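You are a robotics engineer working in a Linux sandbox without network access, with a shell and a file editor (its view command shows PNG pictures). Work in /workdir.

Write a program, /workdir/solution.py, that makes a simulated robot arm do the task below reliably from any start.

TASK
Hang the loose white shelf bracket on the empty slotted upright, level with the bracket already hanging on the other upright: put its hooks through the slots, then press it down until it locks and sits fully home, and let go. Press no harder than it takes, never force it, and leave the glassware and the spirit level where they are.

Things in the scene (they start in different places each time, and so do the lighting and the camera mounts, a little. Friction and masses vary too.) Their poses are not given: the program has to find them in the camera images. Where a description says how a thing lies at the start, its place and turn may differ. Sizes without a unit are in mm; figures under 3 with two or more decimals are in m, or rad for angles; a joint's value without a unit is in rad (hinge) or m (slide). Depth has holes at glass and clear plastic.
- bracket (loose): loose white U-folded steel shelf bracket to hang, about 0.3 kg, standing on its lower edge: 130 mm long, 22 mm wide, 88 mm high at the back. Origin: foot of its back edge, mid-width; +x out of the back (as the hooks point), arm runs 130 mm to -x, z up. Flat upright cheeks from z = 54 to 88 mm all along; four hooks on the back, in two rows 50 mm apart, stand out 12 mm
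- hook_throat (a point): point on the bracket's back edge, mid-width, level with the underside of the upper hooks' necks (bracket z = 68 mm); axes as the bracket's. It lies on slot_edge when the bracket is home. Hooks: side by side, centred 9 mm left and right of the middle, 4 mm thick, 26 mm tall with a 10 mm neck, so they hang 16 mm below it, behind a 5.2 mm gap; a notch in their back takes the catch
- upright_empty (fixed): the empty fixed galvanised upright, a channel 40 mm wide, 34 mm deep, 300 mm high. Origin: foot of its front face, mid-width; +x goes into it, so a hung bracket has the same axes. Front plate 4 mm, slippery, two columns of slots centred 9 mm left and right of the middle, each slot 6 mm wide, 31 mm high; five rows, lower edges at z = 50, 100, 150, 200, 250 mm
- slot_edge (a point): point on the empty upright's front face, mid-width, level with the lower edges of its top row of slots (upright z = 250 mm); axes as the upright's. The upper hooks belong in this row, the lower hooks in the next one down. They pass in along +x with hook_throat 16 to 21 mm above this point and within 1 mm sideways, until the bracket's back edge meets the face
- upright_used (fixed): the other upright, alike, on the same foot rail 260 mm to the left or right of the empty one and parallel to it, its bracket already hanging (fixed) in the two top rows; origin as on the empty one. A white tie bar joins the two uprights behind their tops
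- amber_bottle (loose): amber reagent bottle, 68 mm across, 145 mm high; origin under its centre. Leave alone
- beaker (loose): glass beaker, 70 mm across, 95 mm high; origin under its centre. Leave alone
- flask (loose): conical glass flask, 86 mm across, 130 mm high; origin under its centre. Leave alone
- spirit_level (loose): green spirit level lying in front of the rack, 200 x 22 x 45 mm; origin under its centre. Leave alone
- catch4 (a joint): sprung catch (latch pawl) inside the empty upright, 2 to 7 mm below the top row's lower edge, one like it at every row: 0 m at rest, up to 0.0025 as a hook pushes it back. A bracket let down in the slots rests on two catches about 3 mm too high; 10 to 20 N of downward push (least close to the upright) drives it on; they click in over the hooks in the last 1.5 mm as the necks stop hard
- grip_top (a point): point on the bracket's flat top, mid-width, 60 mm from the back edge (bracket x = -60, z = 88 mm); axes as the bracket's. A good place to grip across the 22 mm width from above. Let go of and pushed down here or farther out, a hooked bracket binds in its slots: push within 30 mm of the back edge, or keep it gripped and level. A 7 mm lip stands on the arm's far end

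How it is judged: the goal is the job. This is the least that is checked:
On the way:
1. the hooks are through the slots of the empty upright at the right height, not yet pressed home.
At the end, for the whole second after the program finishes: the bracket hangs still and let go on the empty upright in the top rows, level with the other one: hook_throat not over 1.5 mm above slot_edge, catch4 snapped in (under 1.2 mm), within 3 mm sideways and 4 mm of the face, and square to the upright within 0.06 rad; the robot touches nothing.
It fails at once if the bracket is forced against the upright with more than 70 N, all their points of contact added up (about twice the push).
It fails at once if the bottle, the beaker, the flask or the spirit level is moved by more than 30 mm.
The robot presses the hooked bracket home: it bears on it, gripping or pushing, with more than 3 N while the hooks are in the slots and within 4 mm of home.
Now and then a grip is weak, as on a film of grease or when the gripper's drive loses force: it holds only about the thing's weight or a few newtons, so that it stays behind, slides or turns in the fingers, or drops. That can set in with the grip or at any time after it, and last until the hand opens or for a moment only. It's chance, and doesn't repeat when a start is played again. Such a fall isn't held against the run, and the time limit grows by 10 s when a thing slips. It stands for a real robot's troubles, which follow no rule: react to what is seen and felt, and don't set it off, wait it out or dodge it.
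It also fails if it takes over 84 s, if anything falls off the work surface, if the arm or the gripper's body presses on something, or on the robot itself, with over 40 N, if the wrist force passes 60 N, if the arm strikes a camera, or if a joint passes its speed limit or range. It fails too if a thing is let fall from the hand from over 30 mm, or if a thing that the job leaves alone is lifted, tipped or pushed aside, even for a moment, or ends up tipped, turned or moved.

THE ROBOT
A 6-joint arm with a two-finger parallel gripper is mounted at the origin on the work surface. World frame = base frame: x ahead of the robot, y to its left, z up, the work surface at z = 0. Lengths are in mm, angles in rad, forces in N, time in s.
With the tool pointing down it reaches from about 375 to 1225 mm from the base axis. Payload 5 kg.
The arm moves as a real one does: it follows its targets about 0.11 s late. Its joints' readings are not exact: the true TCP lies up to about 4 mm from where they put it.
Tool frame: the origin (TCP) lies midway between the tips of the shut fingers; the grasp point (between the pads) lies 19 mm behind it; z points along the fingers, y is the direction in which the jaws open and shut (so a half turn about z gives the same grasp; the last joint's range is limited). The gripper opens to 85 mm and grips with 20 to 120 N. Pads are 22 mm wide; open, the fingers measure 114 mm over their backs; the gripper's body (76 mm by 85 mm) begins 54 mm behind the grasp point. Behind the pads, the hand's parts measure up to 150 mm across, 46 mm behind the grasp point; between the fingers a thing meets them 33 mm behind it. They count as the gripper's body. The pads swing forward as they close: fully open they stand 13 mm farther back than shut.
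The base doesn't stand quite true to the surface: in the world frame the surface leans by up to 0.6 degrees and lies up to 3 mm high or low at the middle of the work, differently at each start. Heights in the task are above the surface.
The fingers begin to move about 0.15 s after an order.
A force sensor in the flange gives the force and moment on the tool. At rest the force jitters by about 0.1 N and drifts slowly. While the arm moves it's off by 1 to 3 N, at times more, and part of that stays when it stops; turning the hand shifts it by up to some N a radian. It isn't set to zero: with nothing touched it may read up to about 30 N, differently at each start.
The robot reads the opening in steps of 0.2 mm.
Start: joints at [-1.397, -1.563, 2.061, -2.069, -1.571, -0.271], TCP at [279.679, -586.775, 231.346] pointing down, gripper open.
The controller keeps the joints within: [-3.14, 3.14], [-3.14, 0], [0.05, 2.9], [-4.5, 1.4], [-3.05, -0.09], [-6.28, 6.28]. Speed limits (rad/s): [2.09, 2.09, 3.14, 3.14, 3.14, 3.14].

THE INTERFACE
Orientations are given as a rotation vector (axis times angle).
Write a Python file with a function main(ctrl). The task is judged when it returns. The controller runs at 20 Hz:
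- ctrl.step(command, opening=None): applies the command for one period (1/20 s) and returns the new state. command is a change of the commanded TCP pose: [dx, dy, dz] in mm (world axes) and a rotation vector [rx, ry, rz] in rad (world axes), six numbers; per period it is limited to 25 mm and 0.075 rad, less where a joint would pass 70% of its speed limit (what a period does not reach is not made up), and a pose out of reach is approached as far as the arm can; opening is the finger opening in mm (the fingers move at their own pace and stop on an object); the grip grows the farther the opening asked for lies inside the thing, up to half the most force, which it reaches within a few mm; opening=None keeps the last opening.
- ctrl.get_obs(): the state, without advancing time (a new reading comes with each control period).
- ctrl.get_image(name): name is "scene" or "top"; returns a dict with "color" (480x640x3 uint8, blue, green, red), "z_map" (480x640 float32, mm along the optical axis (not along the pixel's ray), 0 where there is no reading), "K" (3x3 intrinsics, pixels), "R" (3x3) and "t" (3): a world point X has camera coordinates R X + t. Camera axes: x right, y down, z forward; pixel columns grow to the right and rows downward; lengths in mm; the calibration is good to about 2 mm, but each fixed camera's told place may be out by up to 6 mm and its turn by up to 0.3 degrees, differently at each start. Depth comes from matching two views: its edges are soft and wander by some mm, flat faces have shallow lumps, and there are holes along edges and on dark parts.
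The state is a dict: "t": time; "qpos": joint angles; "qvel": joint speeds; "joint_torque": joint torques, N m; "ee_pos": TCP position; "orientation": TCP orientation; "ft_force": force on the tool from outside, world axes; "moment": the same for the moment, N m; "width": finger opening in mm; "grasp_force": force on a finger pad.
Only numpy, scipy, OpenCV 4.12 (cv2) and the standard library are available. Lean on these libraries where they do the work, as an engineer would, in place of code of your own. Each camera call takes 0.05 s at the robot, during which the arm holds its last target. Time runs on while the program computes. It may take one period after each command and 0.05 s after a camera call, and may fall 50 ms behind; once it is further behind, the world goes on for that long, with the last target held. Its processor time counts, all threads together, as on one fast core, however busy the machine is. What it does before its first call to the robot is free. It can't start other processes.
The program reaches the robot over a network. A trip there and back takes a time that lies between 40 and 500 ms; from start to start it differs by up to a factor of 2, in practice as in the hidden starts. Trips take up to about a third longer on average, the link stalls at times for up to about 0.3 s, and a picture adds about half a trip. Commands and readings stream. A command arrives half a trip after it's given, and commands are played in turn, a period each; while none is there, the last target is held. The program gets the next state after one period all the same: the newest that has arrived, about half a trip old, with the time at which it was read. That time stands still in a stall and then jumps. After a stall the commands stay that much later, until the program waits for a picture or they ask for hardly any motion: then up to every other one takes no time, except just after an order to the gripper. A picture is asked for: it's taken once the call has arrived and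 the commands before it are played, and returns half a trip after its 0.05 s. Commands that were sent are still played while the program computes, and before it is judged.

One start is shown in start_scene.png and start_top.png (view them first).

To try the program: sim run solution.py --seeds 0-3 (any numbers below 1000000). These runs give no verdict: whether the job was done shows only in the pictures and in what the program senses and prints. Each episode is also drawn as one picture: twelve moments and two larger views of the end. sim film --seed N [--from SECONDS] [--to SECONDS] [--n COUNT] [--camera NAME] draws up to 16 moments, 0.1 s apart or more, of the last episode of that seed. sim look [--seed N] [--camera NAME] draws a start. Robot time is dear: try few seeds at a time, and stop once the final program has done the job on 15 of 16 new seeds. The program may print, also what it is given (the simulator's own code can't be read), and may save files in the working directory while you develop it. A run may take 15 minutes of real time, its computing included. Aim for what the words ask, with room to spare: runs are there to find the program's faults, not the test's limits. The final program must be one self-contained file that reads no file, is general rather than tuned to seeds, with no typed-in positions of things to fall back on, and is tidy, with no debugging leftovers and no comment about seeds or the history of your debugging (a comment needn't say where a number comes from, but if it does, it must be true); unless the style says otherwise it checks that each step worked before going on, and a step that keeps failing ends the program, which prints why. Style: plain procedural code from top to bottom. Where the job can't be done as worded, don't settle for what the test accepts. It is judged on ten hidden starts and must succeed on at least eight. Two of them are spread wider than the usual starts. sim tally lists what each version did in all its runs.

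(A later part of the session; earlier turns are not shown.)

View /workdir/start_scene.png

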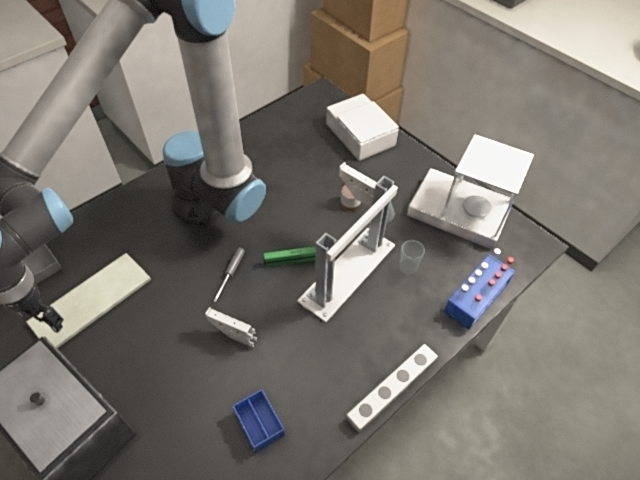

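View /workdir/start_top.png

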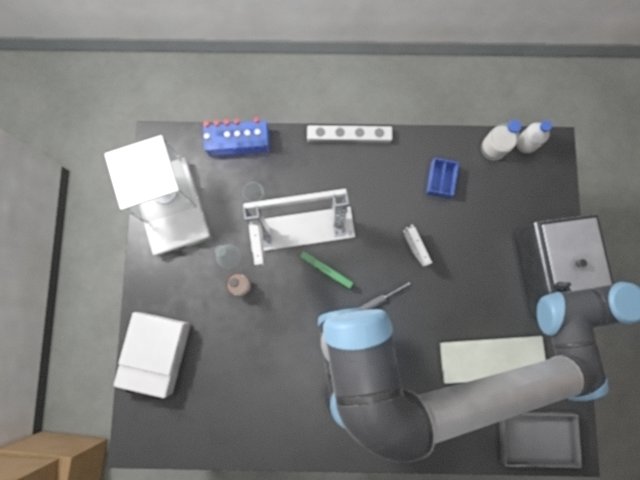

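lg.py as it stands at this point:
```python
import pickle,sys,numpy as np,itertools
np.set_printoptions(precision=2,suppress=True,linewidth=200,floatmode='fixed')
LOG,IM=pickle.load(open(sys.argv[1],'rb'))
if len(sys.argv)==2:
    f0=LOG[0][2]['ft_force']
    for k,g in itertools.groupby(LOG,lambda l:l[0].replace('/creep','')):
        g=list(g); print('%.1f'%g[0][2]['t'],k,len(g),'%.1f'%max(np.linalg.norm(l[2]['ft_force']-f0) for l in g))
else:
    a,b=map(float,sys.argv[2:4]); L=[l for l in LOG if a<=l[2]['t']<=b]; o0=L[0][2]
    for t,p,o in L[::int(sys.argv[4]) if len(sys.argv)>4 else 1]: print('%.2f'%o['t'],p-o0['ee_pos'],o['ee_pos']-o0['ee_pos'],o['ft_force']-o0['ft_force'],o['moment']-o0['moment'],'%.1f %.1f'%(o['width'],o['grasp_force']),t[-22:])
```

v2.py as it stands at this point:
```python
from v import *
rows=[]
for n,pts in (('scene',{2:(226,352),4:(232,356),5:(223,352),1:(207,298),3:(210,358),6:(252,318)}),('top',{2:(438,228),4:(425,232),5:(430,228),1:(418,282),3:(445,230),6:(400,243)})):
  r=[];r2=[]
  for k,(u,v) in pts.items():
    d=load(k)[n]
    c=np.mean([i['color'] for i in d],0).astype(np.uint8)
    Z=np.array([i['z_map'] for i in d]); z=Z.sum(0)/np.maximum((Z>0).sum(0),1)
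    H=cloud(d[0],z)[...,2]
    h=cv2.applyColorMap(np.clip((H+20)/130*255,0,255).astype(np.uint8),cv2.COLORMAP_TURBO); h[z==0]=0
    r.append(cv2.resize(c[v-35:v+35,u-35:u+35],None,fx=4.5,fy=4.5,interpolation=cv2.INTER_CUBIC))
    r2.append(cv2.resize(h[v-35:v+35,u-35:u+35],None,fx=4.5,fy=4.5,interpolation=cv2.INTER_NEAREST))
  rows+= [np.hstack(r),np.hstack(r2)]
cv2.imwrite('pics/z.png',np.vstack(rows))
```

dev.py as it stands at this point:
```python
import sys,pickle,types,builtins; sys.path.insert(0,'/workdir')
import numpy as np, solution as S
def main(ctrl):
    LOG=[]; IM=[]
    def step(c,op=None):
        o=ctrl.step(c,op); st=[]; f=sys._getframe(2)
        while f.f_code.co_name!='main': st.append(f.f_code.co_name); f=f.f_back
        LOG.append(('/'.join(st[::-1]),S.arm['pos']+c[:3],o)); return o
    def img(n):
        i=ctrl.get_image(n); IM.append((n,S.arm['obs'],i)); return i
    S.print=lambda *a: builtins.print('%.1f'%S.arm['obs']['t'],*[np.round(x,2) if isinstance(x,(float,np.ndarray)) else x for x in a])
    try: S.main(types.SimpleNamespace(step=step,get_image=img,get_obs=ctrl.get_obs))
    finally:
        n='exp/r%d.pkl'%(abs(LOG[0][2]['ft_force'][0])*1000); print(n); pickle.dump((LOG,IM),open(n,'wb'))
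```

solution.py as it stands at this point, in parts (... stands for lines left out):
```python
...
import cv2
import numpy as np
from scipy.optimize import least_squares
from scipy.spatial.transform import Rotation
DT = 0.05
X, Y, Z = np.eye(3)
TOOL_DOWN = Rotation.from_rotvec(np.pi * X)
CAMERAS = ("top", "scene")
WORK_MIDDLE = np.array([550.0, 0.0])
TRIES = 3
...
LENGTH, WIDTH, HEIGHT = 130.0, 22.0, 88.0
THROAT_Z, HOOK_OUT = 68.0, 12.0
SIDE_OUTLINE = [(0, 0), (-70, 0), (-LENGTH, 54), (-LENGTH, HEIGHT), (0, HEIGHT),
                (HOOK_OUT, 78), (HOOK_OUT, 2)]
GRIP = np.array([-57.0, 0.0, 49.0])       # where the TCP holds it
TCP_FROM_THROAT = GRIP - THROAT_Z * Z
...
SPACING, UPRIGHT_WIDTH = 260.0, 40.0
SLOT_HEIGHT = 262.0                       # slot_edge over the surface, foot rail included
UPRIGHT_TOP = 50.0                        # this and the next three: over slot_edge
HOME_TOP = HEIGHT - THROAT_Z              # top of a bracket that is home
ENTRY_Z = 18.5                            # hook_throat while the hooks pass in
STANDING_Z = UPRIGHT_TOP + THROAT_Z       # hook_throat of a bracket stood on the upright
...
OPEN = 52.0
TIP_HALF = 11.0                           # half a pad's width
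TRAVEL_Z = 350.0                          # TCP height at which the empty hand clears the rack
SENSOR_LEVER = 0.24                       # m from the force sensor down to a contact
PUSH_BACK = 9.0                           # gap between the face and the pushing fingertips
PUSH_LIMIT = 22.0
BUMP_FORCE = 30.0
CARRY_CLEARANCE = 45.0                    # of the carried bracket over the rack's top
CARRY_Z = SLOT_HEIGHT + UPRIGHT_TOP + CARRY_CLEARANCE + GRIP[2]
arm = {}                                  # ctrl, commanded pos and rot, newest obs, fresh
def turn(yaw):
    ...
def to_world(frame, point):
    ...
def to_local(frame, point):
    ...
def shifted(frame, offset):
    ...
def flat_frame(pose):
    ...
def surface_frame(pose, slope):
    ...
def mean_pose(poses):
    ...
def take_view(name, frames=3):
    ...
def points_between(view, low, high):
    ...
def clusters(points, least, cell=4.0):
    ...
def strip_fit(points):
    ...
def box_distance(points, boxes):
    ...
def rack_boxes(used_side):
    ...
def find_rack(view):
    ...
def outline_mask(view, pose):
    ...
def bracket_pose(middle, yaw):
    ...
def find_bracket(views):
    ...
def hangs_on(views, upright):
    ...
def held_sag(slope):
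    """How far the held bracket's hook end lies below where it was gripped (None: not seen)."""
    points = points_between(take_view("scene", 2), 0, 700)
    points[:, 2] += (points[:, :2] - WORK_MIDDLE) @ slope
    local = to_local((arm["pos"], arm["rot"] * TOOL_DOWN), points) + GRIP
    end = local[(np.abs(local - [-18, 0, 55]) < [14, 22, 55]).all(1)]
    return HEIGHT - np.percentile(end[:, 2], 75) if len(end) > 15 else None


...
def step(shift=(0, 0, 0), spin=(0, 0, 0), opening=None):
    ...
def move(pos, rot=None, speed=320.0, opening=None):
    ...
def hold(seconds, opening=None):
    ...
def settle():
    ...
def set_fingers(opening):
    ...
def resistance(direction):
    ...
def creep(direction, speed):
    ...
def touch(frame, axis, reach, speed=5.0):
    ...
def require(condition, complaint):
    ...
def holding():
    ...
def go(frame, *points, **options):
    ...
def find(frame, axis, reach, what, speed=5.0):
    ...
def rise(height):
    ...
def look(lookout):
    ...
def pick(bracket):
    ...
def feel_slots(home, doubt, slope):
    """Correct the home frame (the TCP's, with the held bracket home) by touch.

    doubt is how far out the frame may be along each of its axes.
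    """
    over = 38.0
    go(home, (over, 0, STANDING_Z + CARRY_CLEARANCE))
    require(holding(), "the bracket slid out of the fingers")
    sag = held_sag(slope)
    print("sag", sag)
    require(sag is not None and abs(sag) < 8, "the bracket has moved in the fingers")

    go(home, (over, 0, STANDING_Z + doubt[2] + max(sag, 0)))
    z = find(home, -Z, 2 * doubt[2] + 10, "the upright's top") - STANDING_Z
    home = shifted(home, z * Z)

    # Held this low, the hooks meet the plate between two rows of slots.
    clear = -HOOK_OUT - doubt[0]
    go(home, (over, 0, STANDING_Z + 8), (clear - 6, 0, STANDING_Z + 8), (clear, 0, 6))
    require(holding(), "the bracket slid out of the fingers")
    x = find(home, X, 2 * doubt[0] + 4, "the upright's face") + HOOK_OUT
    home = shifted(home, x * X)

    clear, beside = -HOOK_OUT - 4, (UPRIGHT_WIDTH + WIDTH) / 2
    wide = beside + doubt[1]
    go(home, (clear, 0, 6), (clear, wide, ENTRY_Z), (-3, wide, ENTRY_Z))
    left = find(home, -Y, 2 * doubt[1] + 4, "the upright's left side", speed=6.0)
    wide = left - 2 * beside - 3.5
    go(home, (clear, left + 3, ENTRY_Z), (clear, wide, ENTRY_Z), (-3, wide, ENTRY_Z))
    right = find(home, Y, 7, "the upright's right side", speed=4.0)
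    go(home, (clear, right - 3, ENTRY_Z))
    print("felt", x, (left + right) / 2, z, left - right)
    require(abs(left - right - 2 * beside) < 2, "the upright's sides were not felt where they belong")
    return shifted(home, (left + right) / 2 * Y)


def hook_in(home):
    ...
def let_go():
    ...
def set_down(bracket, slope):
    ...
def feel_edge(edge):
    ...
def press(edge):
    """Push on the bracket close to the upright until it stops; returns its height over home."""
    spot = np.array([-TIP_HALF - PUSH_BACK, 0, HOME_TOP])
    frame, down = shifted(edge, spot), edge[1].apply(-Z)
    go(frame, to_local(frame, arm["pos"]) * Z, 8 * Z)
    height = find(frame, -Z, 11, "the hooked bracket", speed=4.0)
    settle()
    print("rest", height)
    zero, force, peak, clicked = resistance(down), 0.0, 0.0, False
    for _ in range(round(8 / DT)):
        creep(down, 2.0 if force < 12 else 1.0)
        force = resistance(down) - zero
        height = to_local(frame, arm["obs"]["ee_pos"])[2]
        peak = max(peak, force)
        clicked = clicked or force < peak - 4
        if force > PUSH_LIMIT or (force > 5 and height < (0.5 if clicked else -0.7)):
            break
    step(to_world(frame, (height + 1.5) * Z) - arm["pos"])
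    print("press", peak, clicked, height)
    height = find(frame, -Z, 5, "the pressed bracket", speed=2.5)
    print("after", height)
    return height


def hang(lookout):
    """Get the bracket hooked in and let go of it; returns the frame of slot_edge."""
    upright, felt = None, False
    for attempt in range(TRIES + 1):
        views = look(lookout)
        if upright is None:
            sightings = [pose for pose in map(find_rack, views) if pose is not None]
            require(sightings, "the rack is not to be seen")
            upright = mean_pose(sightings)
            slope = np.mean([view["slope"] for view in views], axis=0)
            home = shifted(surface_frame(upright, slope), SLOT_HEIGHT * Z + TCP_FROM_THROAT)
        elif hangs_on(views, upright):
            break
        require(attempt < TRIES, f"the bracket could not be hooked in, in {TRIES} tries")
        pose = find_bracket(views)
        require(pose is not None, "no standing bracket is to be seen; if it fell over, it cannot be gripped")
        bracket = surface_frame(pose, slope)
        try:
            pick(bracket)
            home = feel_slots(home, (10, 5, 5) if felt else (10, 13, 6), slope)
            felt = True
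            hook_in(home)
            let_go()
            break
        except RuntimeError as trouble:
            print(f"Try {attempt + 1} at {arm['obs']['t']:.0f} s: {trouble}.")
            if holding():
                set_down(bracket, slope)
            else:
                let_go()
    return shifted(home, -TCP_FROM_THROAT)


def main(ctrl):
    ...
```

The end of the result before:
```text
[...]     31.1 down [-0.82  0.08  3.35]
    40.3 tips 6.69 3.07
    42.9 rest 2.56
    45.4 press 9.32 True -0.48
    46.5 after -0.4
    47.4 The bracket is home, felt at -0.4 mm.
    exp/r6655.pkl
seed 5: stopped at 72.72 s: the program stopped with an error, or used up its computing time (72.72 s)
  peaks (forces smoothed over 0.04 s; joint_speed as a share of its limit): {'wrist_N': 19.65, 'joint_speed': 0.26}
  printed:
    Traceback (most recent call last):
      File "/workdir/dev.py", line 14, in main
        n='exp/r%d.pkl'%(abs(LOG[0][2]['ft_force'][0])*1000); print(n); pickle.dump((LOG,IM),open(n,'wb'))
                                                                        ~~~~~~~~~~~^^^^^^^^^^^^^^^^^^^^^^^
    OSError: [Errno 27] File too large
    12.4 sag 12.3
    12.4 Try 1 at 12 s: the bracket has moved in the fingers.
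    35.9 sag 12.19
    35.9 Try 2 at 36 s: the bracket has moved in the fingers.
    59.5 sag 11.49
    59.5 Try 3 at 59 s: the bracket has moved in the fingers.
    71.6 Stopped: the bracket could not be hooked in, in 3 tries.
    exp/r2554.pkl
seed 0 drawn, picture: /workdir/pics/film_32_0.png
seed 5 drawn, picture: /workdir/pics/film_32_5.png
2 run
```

```bash
cd /workdir; python3 lg.py exp/r6655.pkl; python3 lg.py exp/r6655.pkl 42.3 46.6; ls -la exp
```

View /workdir/pics/film_32_5.png

```text
0.0 hang/look/rise/move 15 2.3
0.8 hang/look/move 1 2.5
0.8 hang/look/settle 5 1.8
2.0 hang/pick/go/move 53 7.2
4.6 hang/pick/settle 6 6.4
4.9 hang/pick/go/move 16 6.5
5.7 hang/pick/settle 5 5.7
6.0 hang/pick/set_fingers/hold 8 5.6
6.4 hang/pick/set_fingers 4 7.2
6.6 hang/pick/go/move 10 7.7
7.1 hang/pick/hold 6 7.1
7.4 hang/pick/rise/move 32 8.4
9.0 hang/feel_slots/go/move 38 8.4
11.2 hang/feel_slots/find/touch/settle 6 7.5
11.6 hang/feel_slots/find/touch 34 6.5
13.2 hang/feel_slots/go/move 30 7.6
14.8 hang/feel_slots/find/touch/settle 6 7.9
15.1 hang/feel_slots/find/touch 19 12.4
16.0 hang/feel_slots/go/move 18 15.4
16.9 hang/feel_slots/find/touch/settle 7 7.4
17.2 hang/feel_slots/find/touch 54 7.7
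19.9 hang/feel_slots/go/move 22 9.2
21.1 hang/feel_slots/find/touch/settle 6 7.4
21.4 hang/feel_slots/find/touch 23 8.5
22.5 hang/feel_slots/go/move 5 9.8
22.7 hang/hook_in/go/move 10 7.7
23.2 hang/hook_in/touch/settle 5 6.8
23.5 hang/hook_in/touch 75 17.6
27.2 hang/hook_in/go/move 1 19.3
27.3 hang/hook_in/touch/settle 5 23.3
27.6 hang/hook_in/touch 72 9.9
31.1 hang/let_go/set_fingers/hold 8 11.0
31.6 hang/let_go/set_fingers 5 5.3
31.8 feel_edge/rise/move 12 5.7
32.4 feel_edge/go/move 11 6.4
33.0 feel_edge/set_fingers/hold 8 5.2
33.3 feel_edge/set_fingers 3 5.2
33.5 feel_edge/find/touch/settle 1 5.1
33.5 feel_edge/find/touch 30 9.9
35.0 feel_edge/go/move 16 11.9
35.9 feel_edge/find/touch/settle 6 5.7
36.1 feel_edge/find/touch 84 17.6
40.4 press/go/move 9 22.0
40.8 press/find/touch/settle 6 5.8
41.1 press/find/touch 32 9.9
42.7 press/settle 5 10.0
43.0 press 49 14.4
45.4 press/find/touch/settle 6 11.5
45.7 press/find/touch 17 9.0
46.5 rise/move 11 10.5
47.1 settle 6 5.7
42.30 [ 0.00 -0.01 -0.70] [0.00 0.00 0.00] [0.00 0.00 0.00] [0.00 0.00 0.00] 0.0 0.0 press/find/touch/creep
42.35 [ 0.00 -0.00 -0.90] [-0.00 -0.00 -0.20] [-0.11 -0.01  0.13] [ 0.01  0.00 -0.00] 0.0 0.0 press/find/touch/creep
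42.40 [ 0.00 -0.00 -1.10] [-0.00  0.00 -0.40] [-0.23  0.28  0.24] [ 0.01 -0.00 -0.01] 0.0 0.0 press/find/touch/creep
42.45 [ 0.00 -0.00 -1.30] [-0.00  0.01 -0.60] [-0.12  0.11  0.21] [ 0.01 -0.01 -0.01] 0.0 0.0 press/find/touch/creep
42.50 [ 0.00 -0.00 -1.50] [-0.00  0.01 -0.80] [-0.20 -0.01  0.28] [ 0.00 -0.00 -0.01] 0.0 0.0 press/find/touch/creep
42.55 [ 0.00  0.00 -1.70] [-0.00  0.00 -0.99] [-0.38  0.27  1.29] [ 0.01  0.02 -0.00] 0.0 0.3 press/find/touch/creep
42.60 [ 0.00  0.00 -1.90] [ 0.01 -0.01 -1.14] [-2.26  0.57  3.84] [ 0.17  0.57 -0.00] 0.0 1.7 press/find/touch/creep
42.65 [ 0.01 -0.01 -0.14] [ 0.02 -0.03 -1.24] [-3.45  0.85  5.37] [0.26 0.95 0.00] 0.0 2.4 press/find/touch
42.70 [ 0.01 -0.01 -0.14] [ 0.03 -0.06 -1.36] [-3.33  1.05  5.83] [0.24 0.99 0.00] 0.0 2.8 press/settle
42.75 [ 0.01 -0.01 -0.14] [-0.01 -0.03 -1.29] [-1.34  0.43  1.74] [ 0.03  0.34 -0.01] 0.0 1.0 press/settle
42.80 [ 0.01 -0.01 -0.14] [-0.02  0.00 -0.80] [0.10 0.73 0.48] [ 0.02  0.00 -0.01] 0.0 0.0 press/settle
42.85 [ 0.01 -0.01 -0.14] [ 0.02 -0.01 -0.39] [0.15 0.66 0.72] [ 0.03 -0.02 -0.00] 0.0 0.0 press/settle
42.90 [ 0.01 -0.01 -0.14] [ 0.04 -0.03 -0.21] [0.02 0.81 0.31] [ 0.02 -0.00 -0.01] 0.0 0.0 press/settle
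42.95 [ 0.01 -0.01 -0.24] [ 0.01 -0.01 -0.17] [0.03 0.59 0.61] [ 0.02 -0.01 -0.01] 0.0 0.0 press/creep
43.00 [ 0.01 -0.01 -0.34] [ 0.01 -0.01 -0.15] [-0.07  0.41  0.43] [ 0.02 -0.00 -0.00] 0.0 0.0 press/creep
43.05 [ 0.01 -0.01 -0.44] [ 0.00 -0.00 -0.16] [0.03 0.55 0.30] [ 0.02 -0.01 -0.00] 0.0 0.0 press/creep
43.10 [ 0.00 -0.01 -0.54] [ 0.00 -0.00 -0.21] [0.01 0.23 0.40] [ 0.02 -0.00 -0.00] 0.0 0.0 press/creep
43.15 [ 0.00 -0.01 -0.64] [ 0.00 -0.00 -0.30] [0.08 0.47 0.40] [ 0.01 -0.00 -0.01] 0.0 0.0 press/creep
43.20 [ 0.00 -0.01 -0.74] [ 0.00  0.00 -0.39] [-0.11  0.70  0.18] [ 0.01 -0.00 -0.01] 0.0 0.0 press/creep
43.25 [ 0.00 -0.01 -0.84] [-0.00  0.00 -0.49] [-0.02  0.52  0.36] [ 0.02 -0.01 -0.00] 0.0 0.0 press/creep
43.30 [ 0.00 -0.00 -0.94] [-0.00  0.00 -0.59] [0.07 0.45 0.64] [ 0.02 -0.01 -0.00] 0.0 0.0 press/creep
43.35 [ 0.00 -0.00 -1.04] [ 0.00  0.00 -0.69] [-0.06  0.89  0.35] [ 0.03 -0.01 -0.00] 0.0 0.0 press/creep
43.40 [ 0.00 -0.00 -1.14] [-0.00  0.01 -0.79] [0.11 0.53 0.30] [ 0.02 -0.00 -0.00] 0.0 0.0 press/creep
43.45 [ 0.00 -0.00 -1.24] [-0.00  0.01 -0.89] [-0.14  0.81  0.12] [ 0.02 -0.01  0.00] 0.0 0.0 press/creep
43.50 [ 0.00 -0.00 -1.34] [-0.00  0.01 -0.99] [0.01 0.81 0.26] [ 0.03 -0.00 -0.01] 0.0 0.0 press/creep
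43.55 [ 0.00 -0.00 -1.44] [-0.00  0.01 -1.09] [-0.33  0.76  0.19] [0.02 0.01 0.01] 0.0 0.0 press/creep
43.60 [ 0.00 -0.00 -1.54] [ 0.00  0.00 -1.18] [-1.16  0.88  1.53] [0.09 0.21 0.00] 0.0 0.7 press/creep
43.65 [ 0.00  0.00 -1.64] [ 0.01 -0.01 -1.22] [-1.95  1.37  2.80] [0.18 0.43 0.01] 0.0 1.3 press/creep
43.70 [ 0.00  0.00 -1.74] [ 0.02 -0.02 -1.27] [-2.74  1.56  3.87] [0.24 0.66 0.00] 0.0 1.8 press/creep
43.75 [ 0.00  0.00 -1.84] [ 0.02 -0.03 -1.32] [-3.83  1.74  4.80] [0.30 0.88 0.01] 0.0 2.3 press/creep
43.80 [ 0.00  0.00 -1.94] [ 0.02 -0.04 -1.37] [-4.31  1.91  5.76] [0.33 1.08 0.01] 0.0 2.7 press/creep
43.85 [ 0.00  0.00 -2.04] [ 0.03 -0.05 -1.43] [-4.30  1.74  5.85] [0.31 1.11 0.02] 0.0 2.8 press/creep
43.88 [ 0.00  0.00 -2.14] [ 0.03 -0.06 -1.47] [-4.19  1.48  5.95] [0.31 1.13 0.01] 0.0 2.9 press/creep
43.88 [ 0.00  0.00 -2.24] [ 0.03 -0.06 -1.47] [-4.19  1.48  5.95] [0.31 1.13 0.01] 0.0 2.9 press/creep
44.00 [ 0.00  0.00 -2.24] [ 0.05 -0.08 -1.65] [-4.42  1.35  6.69] [0.29 1.20 0.01] 0.0 3.2 press/creep
44.05 [ 0.00  0.01 -2.34] [ 0.05 -0.08 -1.67] [-4.49  1.21  6.85] [0.31 1.22 0.01] 0.0 3.3 press/creep
44.10 [ 0.00  0.01 -2.44] [ 0.06 -0.09 -1.70] [-4.34  1.25  6.88] [0.30 1.19 0.00] 0.0 3.2 press/creep
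44.15 [-0.00  0.01 -2.54] [ 0.07 -0.09 -1.78] [-4.45  1.41  7.00] [0.31 1.24 0.01] 0.0 3.5 press/creep
44.20 [-0.00  0.01 -2.64] [ 0.07 -0.09 -1.86] [-4.74  1.57  7.50] [0.32 1.29 0.02] 0.0 3.7 press/creep
44.25 [-0.00  0.01 -2.74] [ 0.08 -0.10 -1.94] [-4.57  1.36  7.54] [0.31 1.28 0.01] 0.0 3.7 press/creep
44.30 [-0.00  0.01 -2.84] [ 0.09 -0.11 -2.02] [-5.09  1.44  7.75] [0.33 1.34 0.01] 0.0 3.9 press/creep
44.35 [-0.00  0.01 -2.94] [ 0.09 -0.11 -2.11] [-5.47  1.50  7.98] [0.34 1.40 0.01] 0.0 4.1 press/creep
44.40 [-0.00  0.01 -3.04] [ 0.10 -0.12 -2.19] [-5.34  1.54  8.30] [0.34 1.41 0.01] 0.0 4.2 press/creep
44.45 [-0.00  0.01 -3.14] [ 0.11 -0.12 -2.27] [-5.61  1.73  8.50] [0.36 1.44 0.01] 0.0 4.4 press/creep
44.50 [-0.00  0.01 -3.24] [ 0.11 -0.13 -2.35] [-5.47  1.64  8.98] [0.37 1.49 0.01] 0.0 4.5 press/creep
44.55 [-0.00  0.01 -3.34] [ 0.12 -0.13 -2.44] [-5.62  1.61  9.04] [0.38 1.52 0.02] 0.0 4.6 press/creep
44.60 [-0.00  0.01 -3.44] [ 0.13 -0.14 -2.52] [-5.71  1.56  9.27] [0.37 1.51 0.01] 0.0 4.6 press/creep
44.65 [-0.00  0.01 -3.54] [ 0.13 -0.14 -2.61] [-5.86  1.31  9.61] [0.38 1.56 0.02] 0.0 4.8 press/creep
44.69 [-0.00  0.01 -3.64] [ 0.13 -0.14 -2.68] [-5.95  1.75  9.65] [0.38 1.56 0.02] 0.0 4.8 press/creep
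44.75 [-0.00  0.01 -3.74] [ 0.09 -0.06 -3.05] [-0.85  0.50 -0.51] [ 0.01  0.02 -0.00] 0.0 0.0 press/creep
44.80 [-0.00  0.02 -3.84] [ 0.01  0.01 -3.36] [-0.50  0.24 -0.00] [ 0.01  0.00 -0.00] 0.0 0.0 press/creep
44.85 [-0.00  0.02 -3.94] [-0.01  0.03 -3.53] [-0.31  0.54  0.23] [ 0.00  0.00 -0.01] 0.0 0.0 press/creep
44.90 [-0.00  0.02 -4.04] [-0.01  0.03 -3.65] [-0.29  0.32  0.36] [-0.00 -0.00 -0.00] 0.0 0.0 press/creep
44.95 [-0.00  0.02 -4.14] [-0.01  0.03 -3.76] [ 0.00  0.34 -0.08] [ 0.01 -0.01 -0.01] 0.0 0.0 press/creep
45.00 [-0.00  0.02 -4.24] [-0.01  0.03 -3.86] [0.07 0.29 0.13] [ 0.00 -0.01 -0.00] 0.0 0.0 press/creep
45.05 [-0.00  0.02 -4.34] [-0.01  0.03 -3.96] [-0.00 -0.03  0.10] [ 0.00 -0.00 -0.00] 0.0 0.0 press/creep
45.10 [-0.00  0.02 -4.44] [-0.00  0.02 -4.04] [-0.42  0.28  0.99] [ 0.03  0.08 -0.01] 0.0 0.6 press/creep
45.15 [-0.00  0.02 -4.54] [ 0.02  0.01 -4.09] [-1.31  0.38  2.11] [ 0.12  0.29 -0.00] 0.0 1.2 press/creep
45.19 [-0.01  0.02 -4.64] [ 0.03 -0.01 -4.11] [-1.76  0.36  3.28] [0.17 0.46 0.00] -0.0 1.7 press/creep
45.25 [-0.01  0.02 -4.74] [ 0.05 -0.02 -4.15] [-2.52  0.95  4.59] [0.25 0.69 0.01] -0.0 2.4 press/creep
45.30 [-0.01  0.02 -4.84] [ 0.07 -0.04 -4.18] [-3.44  1.04  5.72] [0.31 0.90 0.01] -0.0 3.0 press/creep
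45.35 [-0.00  0.01 -2.68] [ 0.09 -0.06 -4.21] [-4.14  1.20  7.20] [0.36 1.09 0.01] -0.0 3.6 press
45.35 [-0.00  0.01 -2.68] [ 0.09 -0.06 -4.21] [-4.14  1.20  7.20] [0.36 1.09 0.01] -0.0 3.6 ress/find/touch/settle
45.45 [-0.00  0.01 -2.68] [ 0.11 -0.08 -4.16] [-3.44  0.78  5.16] [ 0.26  0.90 -0.00] 0.0 2.9 ress/find/touch/settle
45.50 [-0.00  0.01 -2.68] [-0.00  0.00 -3.70] [-0.57 -0.24 -0.17] [ 0.01  0.01 -0.01] 0.0 0.0 ress/find/touch/settle
45.55 [-0.00  0.01 -2.68] [ 0.01  0.01 -3.12] [-0.33 -0.04 -0.03] [ 0.00 -0.00 -0.00] 0.0 0.0 ress/find/touch/settle
45.60 [-0.00  0.01 -2.68] [ 0.03 -0.01 -2.82] [-0.14  0.35 -0.01] [-0.00  0.01 -0.00] 0.0 0.0 ress/find/touch/settle
45.65 [-0.00  0.01 -2.68] [ 0.03 -0.00 -2.72] [-0.35  0.38 -0.29] [ 0.00  0.01 -0.01] 0.0 0.0 ress/find/touch/settle
45.70 [-0.00  0.01 -2.81] [ 0.01  0.01 -2.69] [-0.35  0.12  0.06] [ 0.00  0.00 -0.00] 0.0 0.0 press/find/touch/creep
45.75 [-0.00  0.01 -2.93] [-0.00  0.02 -2.69] [-0.37  0.32 -0.11] [0.01 0.00 0.00] 0.0 0.0 press/find/touch/creep
45.80 [-0.00  0.01 -3.06] [-0.00  0.02 -2.69] [-0.49  0.14  0.07] [-0.01  0.01 -0.00] 0.0 0.0 press/find/touch/creep
45.85 [-0.00  0.01 -3.18] [ 0.00  0.01 -2.74] [-0.15  0.27  0.09] [0.01 0.01 0.00] 0.0 0.0 press/find/touch/creep
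45.90 [-0.00  0.01 -3.31] [-0.00  0.02 -2.84] [-0.15  0.41 -0.03] [0.01 0.01 0.00] 0.0 0.0 press/find/touch/creep
45.95 [-0.00  0.01 -3.43] [-0.01  0.02 -2.96] [-0.22  0.37 -0.16] [ 0.01 -0.00 -0.00] 0.0 0.0 press/find/touch/creep
46.00 [-0.00  0.01 -3.56] [-0.01  0.02 -3.08] [-0.28  0.49 -0.24] [ 0.01  0.01 -0.00] 0.0 0.0 press/find/touch/creep
46.05 [-0.00  0.01 -3.68] [-0.01  0.02 -3.20] [-0.25  0.34 -0.20] [ 0.01  0.00 -0.01] 0.0 0.0 press/find/touch/creep
46.10 [-0.00  0.02 -3.81] [-0.01  0.03 -3.33] [-0.51  0.36  0.19] [0.01 0.00 0.00] 0.0 0.0 press/find/touch/creep
46.15 [-0.00  0.02 -3.93] [-0.01  0.02 -3.45] [-0.26  0.45  0.17] [ 0.01 -0.01 -0.00] 0.0 0.0 press/find/touch/creep
46.20 [-0.00  0.02 -4.06] [-0.01  0.03 -3.58] [-0.21  0.16  0.04] [0.00 0.01 0.00] 0.0 0.0 press/find/touch/creep
46.25 [-0.00  0.02 -4.18] [-0.01  0.03 -3.70] [-0.24  0.47  0.06] [ 0.01  0.01 -0.01] 0.0 0.0 press/find/touch/creep
46.30 [-0.00  0.02 -4.31] [-0.01  0.03 -3.83] [-0.21  0.32 -0.14] [ 0.01 -0.00 -0.01] 0.0 0.0 press/find/touch/creep
46.34 [-0.00  0.02 -4.43] [-0.01  0.03 -3.93] [-0.52  0.46 -0.17] [ 0.01  0.00 -0.01] 0.0 0.0 press/find/touch/creep
46.40 [-0.01  0.02 -4.56] [-0.00  0.02 -4.06] [-0.75  0.61  1.53] [ 0.06  0.12 -0.00] 0.0 0.7 press/find/touch/creep
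46.45 [-0.01  0.02 -4.68] [ 0.03  0.00 -4.11] [-1.97  1.03  3.06] [0.19 0.42 0.01] 0.0 1.6 press/find/touch/creep
46.50 [-0.00  0.01 -3.11] [ 0.05 -0.02 -4.15] [-3.10  1.13  4.34] [ 0.28  0.67 -0.00] -0.0 2.3 press/find/touch
46.55 [-0.00  0.01 -1.62] [ 0.07 -0.03 -4.19] [-3.53  1.58  6.40] [0.37 0.92 0.01] -0.0 3.1 rise/move
46.60 [-0.00  0.01  2.45] [ 0.08 -0.05 -4.14] [-3.11  1.06  4.94] [0.31 0.80 0.02] -0.0 2.5 rise/move
total 92164
drwxr-xr-x 2 agent agent     4096 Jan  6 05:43 .
drwxr-xr-x 5 agent agent     4096 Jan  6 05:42 ..
-rw-r--r-- 1 agent agent  4757702 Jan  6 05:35 e8.pkl
-rw-r--r-- 1 agent agent  4749834 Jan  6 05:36 e9.pkl
-rw-r--r-- 1 agent agent 67108864 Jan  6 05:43 r2554.pkl
-rw-r--r-- 1 agent agent 17744103 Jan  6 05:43 r6655.pkl
```

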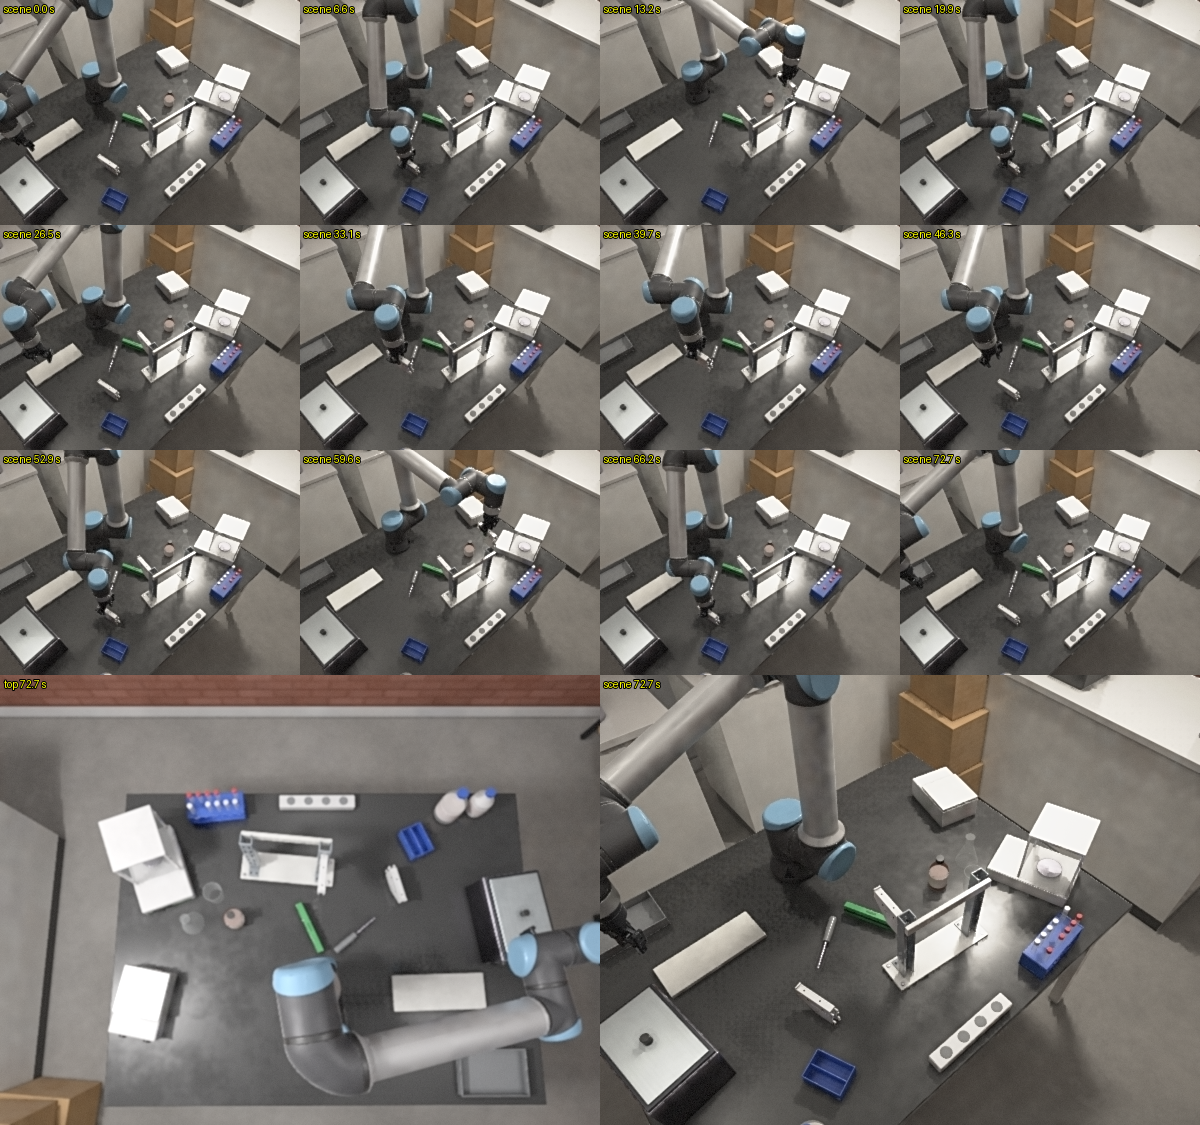

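```bash
cd /workdir; rm exp/r*.pkl; sed -i "s/i=ctrl.get_image(n); IM.append((n,S.arm\['obs'\],i)); return i/i=ctrl.get_image(n)\n        if S.holding(): IM.append((n,S.arm['obs'],i))\n        return i/" dev.py
cat > dev2.py <<'E'
import sys,pickle; sys.path.insert(0,'/workdir')
import numpy as np, solution as S
class Done(Exception): pass
def main(ctrl):
    def sag(slope):
        S.settle(); v=S.take_view('scene',2); c=ctrl.get_image('scene')['color']
        pickle.dump((v,c,slope,S.arm['pos'],S.arm['rot']),open('exp/s%d.pkl'%S.arm['pos'][1],'wb')); raise Done
    S.held_sag=sag
    try: S.main(ctrl)
    except Done: pass
E
sim run dev2.py --seeds 5,6,1,3 | grep -v picture
cat > ts.py <<'E'
import solution as S,pickle,glob,numpy as np,cv2
rows=[]
for f in sorted(glob.glob('exp/s*.pkl')):
    v,c,slope,pos,rot=pickle.load(open(f,'rb'))
    P=v['points'].copy(); P[...,2]+=(P[...,:2]-S.WORK_MIDDLE)@slope
    L=S.to_local((pos,rot*S.TOOL_DOWN),P.reshape(-1,3))+S.GRIP
    k=(abs(L-[-57,0,60])<[100,40,90]).all(1); L=L[k]; C=c.reshape(-1,3)[k]
    p=v['K']@(v['R']@pos+v['t']);u,w=(p[:2]/p[2]).astype(int)
    a=np.zeros((400,500,3),np.uint8)+np.uint8([60,0,0]);b=a.copy()
    cv2.polylines(a,[np.int32([(400+2.5*x,350-2.5*z) for x,z in S.SIDE_OUTLINE[:5]])],1,(0,200,0)); cv2.rectangle(b,(223,130),(277,350),(0,200,0))
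    for l,cc in zip(L,C):
        cv2.circle(a,(int(400+2.5*l[0]),int(350-2.5*l[2])),1,cc.tolist(),-1)
        if l[0]>-35: cv2.circle(b,(int(250+2.5*l[1]),int(350-2.5*l[2])),1,cc.tolist(),-1)
    rows.append(np.hstack([cv2.resize(c[w-50:w+50,u-50:u+50],(400,400)),a,b]))
cv2.imwrite('pics/z.png',np.vstack(rows))
E
python3 ts.py
```

View /workdir/pics/z.png

```text
seed 5: ran (14.59 s)
  peaks (forces smoothed over 0.04 s; joint_speed as a share of its limit): {'wrist_N': 5.83, 'joint_speed': 0.26}
seed 6: ran (13.98 s)
  peaks (forces smoothed over 0.04 s; joint_speed as a share of its limit): {'wrist_N': 5.17, 'joint_speed': 0.32}
seed 1: ran (12.22 s)
  peaks (forces smoothed over 0.04 s; joint_speed as a share of its limit): {'wrist_N': 6.93, 'joint_speed': 0.32}
seed 3: ran (12.04 s)
  peaks (forces smoothed over 0.04 s; joint_speed as a share of its limit): {'wrist_N': 4.99, 'joint_speed': 0.29}
4 run
```

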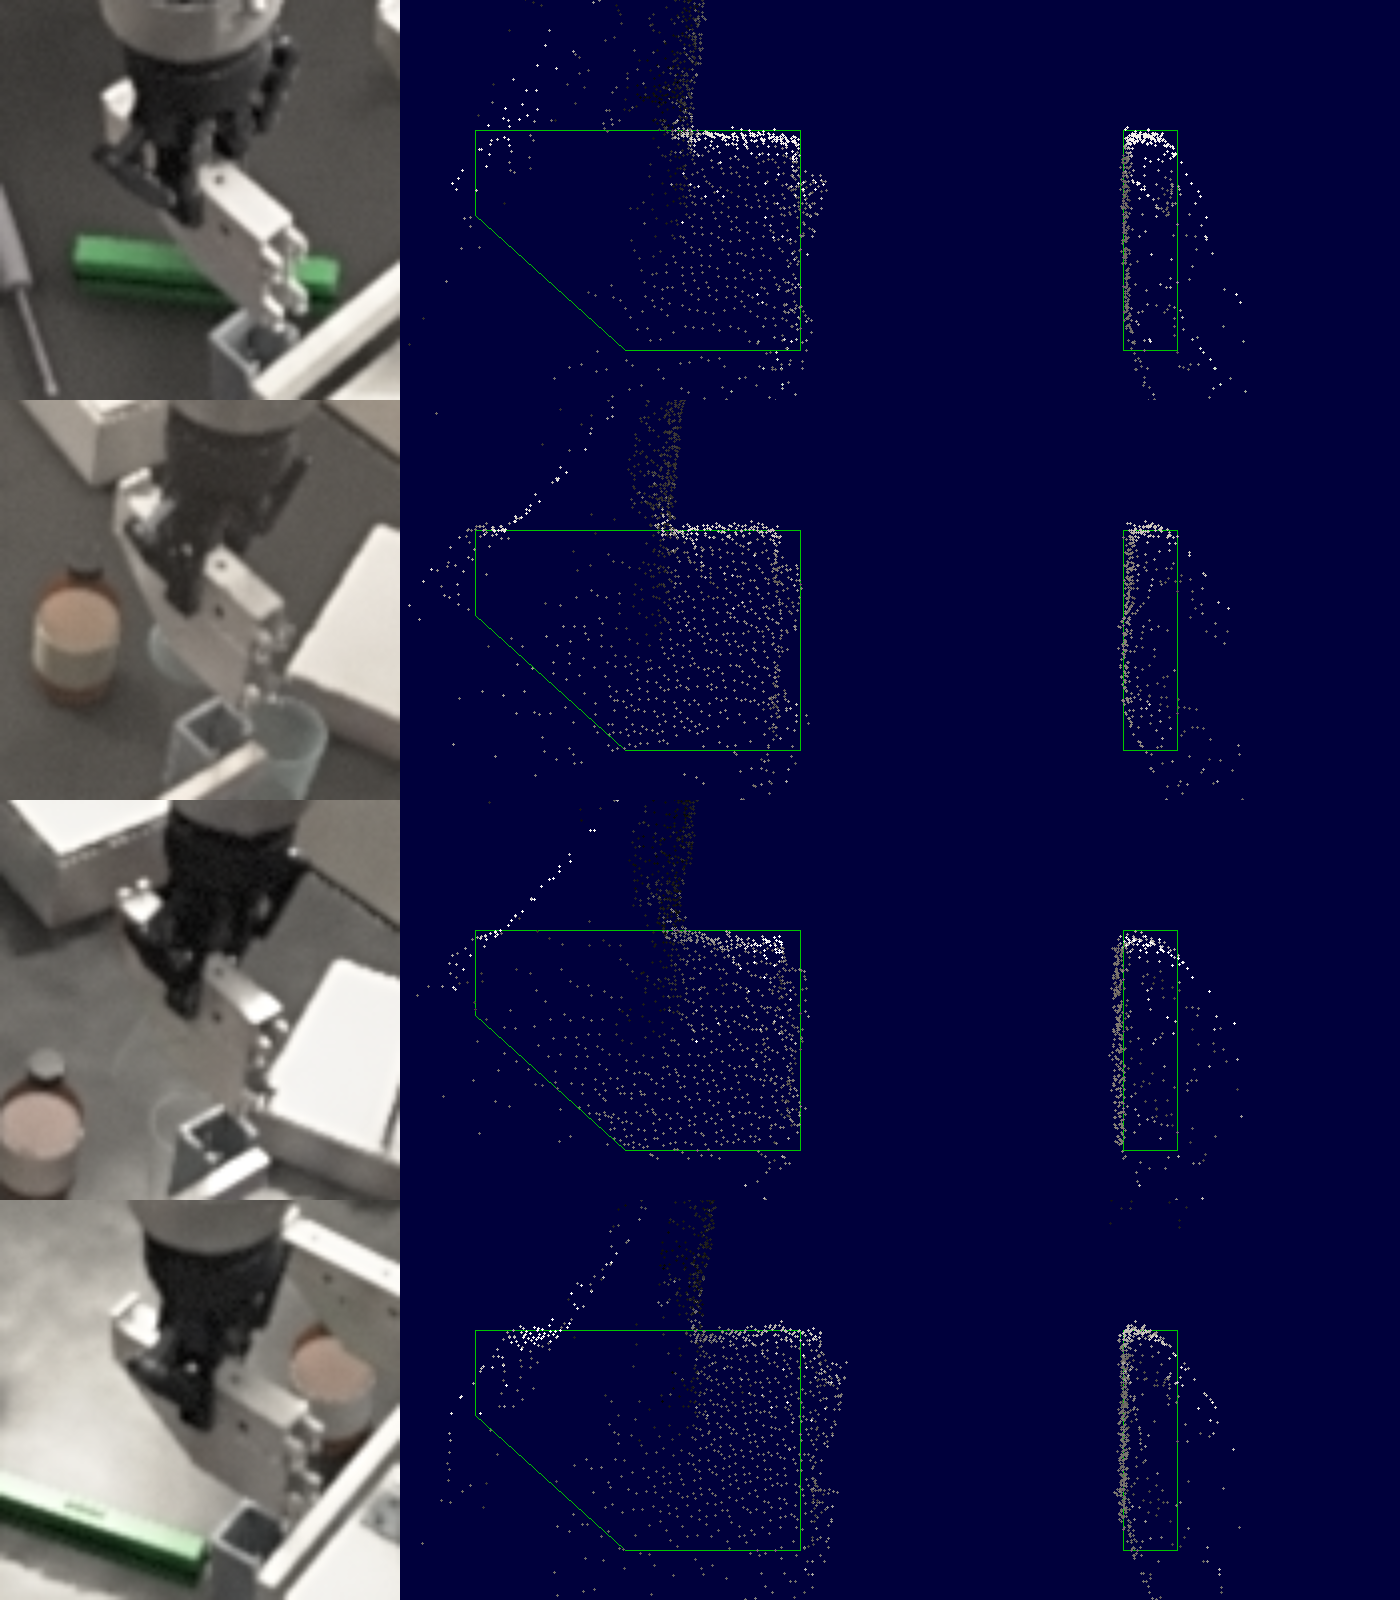

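```bash
cd /workdir; python3 - <<'E'
s=open('solution.py').read()
s=s.replace('''    points = points_between(take_view("scene", 2), 0, 700)
''','''    settle()
    points = points_between(take_view("scene", 2), 0, 700)
''')
s=s.replace('[-18, 0, 55]) < [14, 22, 55]','[-18, 0, 60]) < [11, 22, 60]').replace('end[:, 2], 75)','end[:, 2], 92)').replace('abs(sag) < 8','abs(sag) < 10')
s=s.replace("(10, 5, 5) if felt else (10, 13, 6)","(12, 5, 5) if felt else (12, 13, 6)")
s=s.replace('''    go(frame, to_local(frame, arm["pos"]) * Z, 8 * Z)
    height = find(frame, -Z, 11, "the hooked bracket", speed=4.0)
    settle()
    print("rest", height)
''','''    go(frame, to_local(frame, arm["pos"]) * Z, 10 * Z)
    height = find(frame, -Z, 13, "the hooked bracket", speed=5.0)
    settle()
    print("rest", height)
''')
open('solution.py','w').write(s)
E
sim run dev.py --seeds 5,6,1,3,4,7 | grep -v picture
```

```text
seed 5: ran (52.03 s)
  peaks (forces smoothed over 0.04 s; joint_speed as a share of its limit): {'wrist_N': 11.69, 'joint_speed': 0.26}
  printed:
    12.7 sag 4.7
    26.4 felt -0.47 2.6 1.87 61.79
    30.6 in [-0.09 -0.06 18.12]
    34.1 down [-0.81  0.01  3.15]
    43.4 tips 0.24 -0.78
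    46.2 rest 2.6
    48.6 press 10.09 True -0.45
    49.8 after -0.42
    50.6 The bracket is home, felt at -0.4 mm.
    exp/r2554.pkl
seed 6: ran (50.16 s)
  peaks (forces smoothed over 0.04 s; joint_speed as a share of its limit): {'wrist_N': 13.08, 'joint_speed': 0.32}
  printed:
    12.1 sag 0.19
    25.6 felt -1.35 -0.44 1.18 61.72
    29.8 in [-0.29 -0.04 18.06]
    33.2 down [-1.07 -0.02  3.4 ]
    41.4 tips 0.66 2.85
    44.2 rest 2.58
    46.6 press 9.31 True -0.43
    47.9 after -0.38
    48.8 The bracket is home, felt at -0.4 mm.
    exp/r6501.pkl
seed 1: ran (47.49 s)
  peaks (forces smoothed over 0.04 s; joint_speed as a share of its limit): {'wrist_N': 13.74, 'joint_speed': 0.32}
  printed:
    10.5 sag 0.32
    22.2 felt -8.29 -1.28 0.12 62.13
    26.3 in [-0.09  0.1  18.19]
    29.7 down [-0.32 -0.08  3.82]
    39.0 tips 5.54 1.19
    41.7 rest 2.73
    44.2 press 9.75 True -0.42
    45.3 after -0.36
    46.1 The bracket is home, felt at -0.4 mm.
    exp/r1867.pkl
seed 3: ran (68.47 s)
  peaks (forces smoothed over 0.04 s; joint_speed as a share of its limit): {'wrist_N': 16.57, 'joint_speed': 0.29}
  printed:
    10.3 sag 14.48
    10.3 Try 1 at 10 s: the bracket has moved in the fingers.
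    29.4 sag 1.53
    42.8 felt 0.2 0.14 1.43 62.25
    47.0 in [-0.2   0.13 18.08]
    50.5 down [-0.93  0.08  3.28]
    59.7 tips 0.93 -1.41
    62.5 rest 2.6
    64.9 press 10.4 True -0.43
    66.2 after -0.4
    67.1 The bracket is home, felt at -0.4 mm.
    exp/r5900.pkl
seed 4: ran (50.11 s)
  peaks (forces smoothed over 0.04 s; joint_speed as a share of its limit): {'wrist_N': 16.95, 'joint_speed': 0.39}
  printed:
    12.3 sag -1.8
    25.9 felt 1.46 -1.83 1.06 61.94
    30.1 in [-0.13  0.06 18.18]
    33.5 down [-0.63 -0.01  3.33]
    41.7 tips 2.07 4.08
    44.4 rest 2.66
    46.8 press 9.64 True -0.48
    47.9 after -0.44
    48.8 The bracket is home, felt at -0.4 mm.
    exp/r14718.pkl
seed 7: ran (91.8 s)
  peaks (forces smoothed over 0.04 s; joint_speed as a share of its limit): {'wrist_N': 15.34, 'joint_speed': 0.29}
  printed:
    11.2 sag 4.91
    25.2 felt -0.7 -1.01 3.29 61.94
    29.1 in [-1.6   0.09 18.12]
    29.6 down [-2.15  0.03 17.55]
    33.1 Try 1 at 33 s: the hooks did not go into the slots.
    54.3 sag 1.55
    66.9 felt -0.24 1.52 -2.33 61.84
    71.0 in [-0.23  0.09 18.13]
    74.5 down [-0.91  0.05  3.23]
    83.2 tips 3.14 2.16
    85.9 rest 2.68
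    88.4 press 8.96 True -0.44
    89.6 after -0.39
    90.4 The bracket is home, felt at -0.4 mm.
    exp/r3426.pkl
6 run
```

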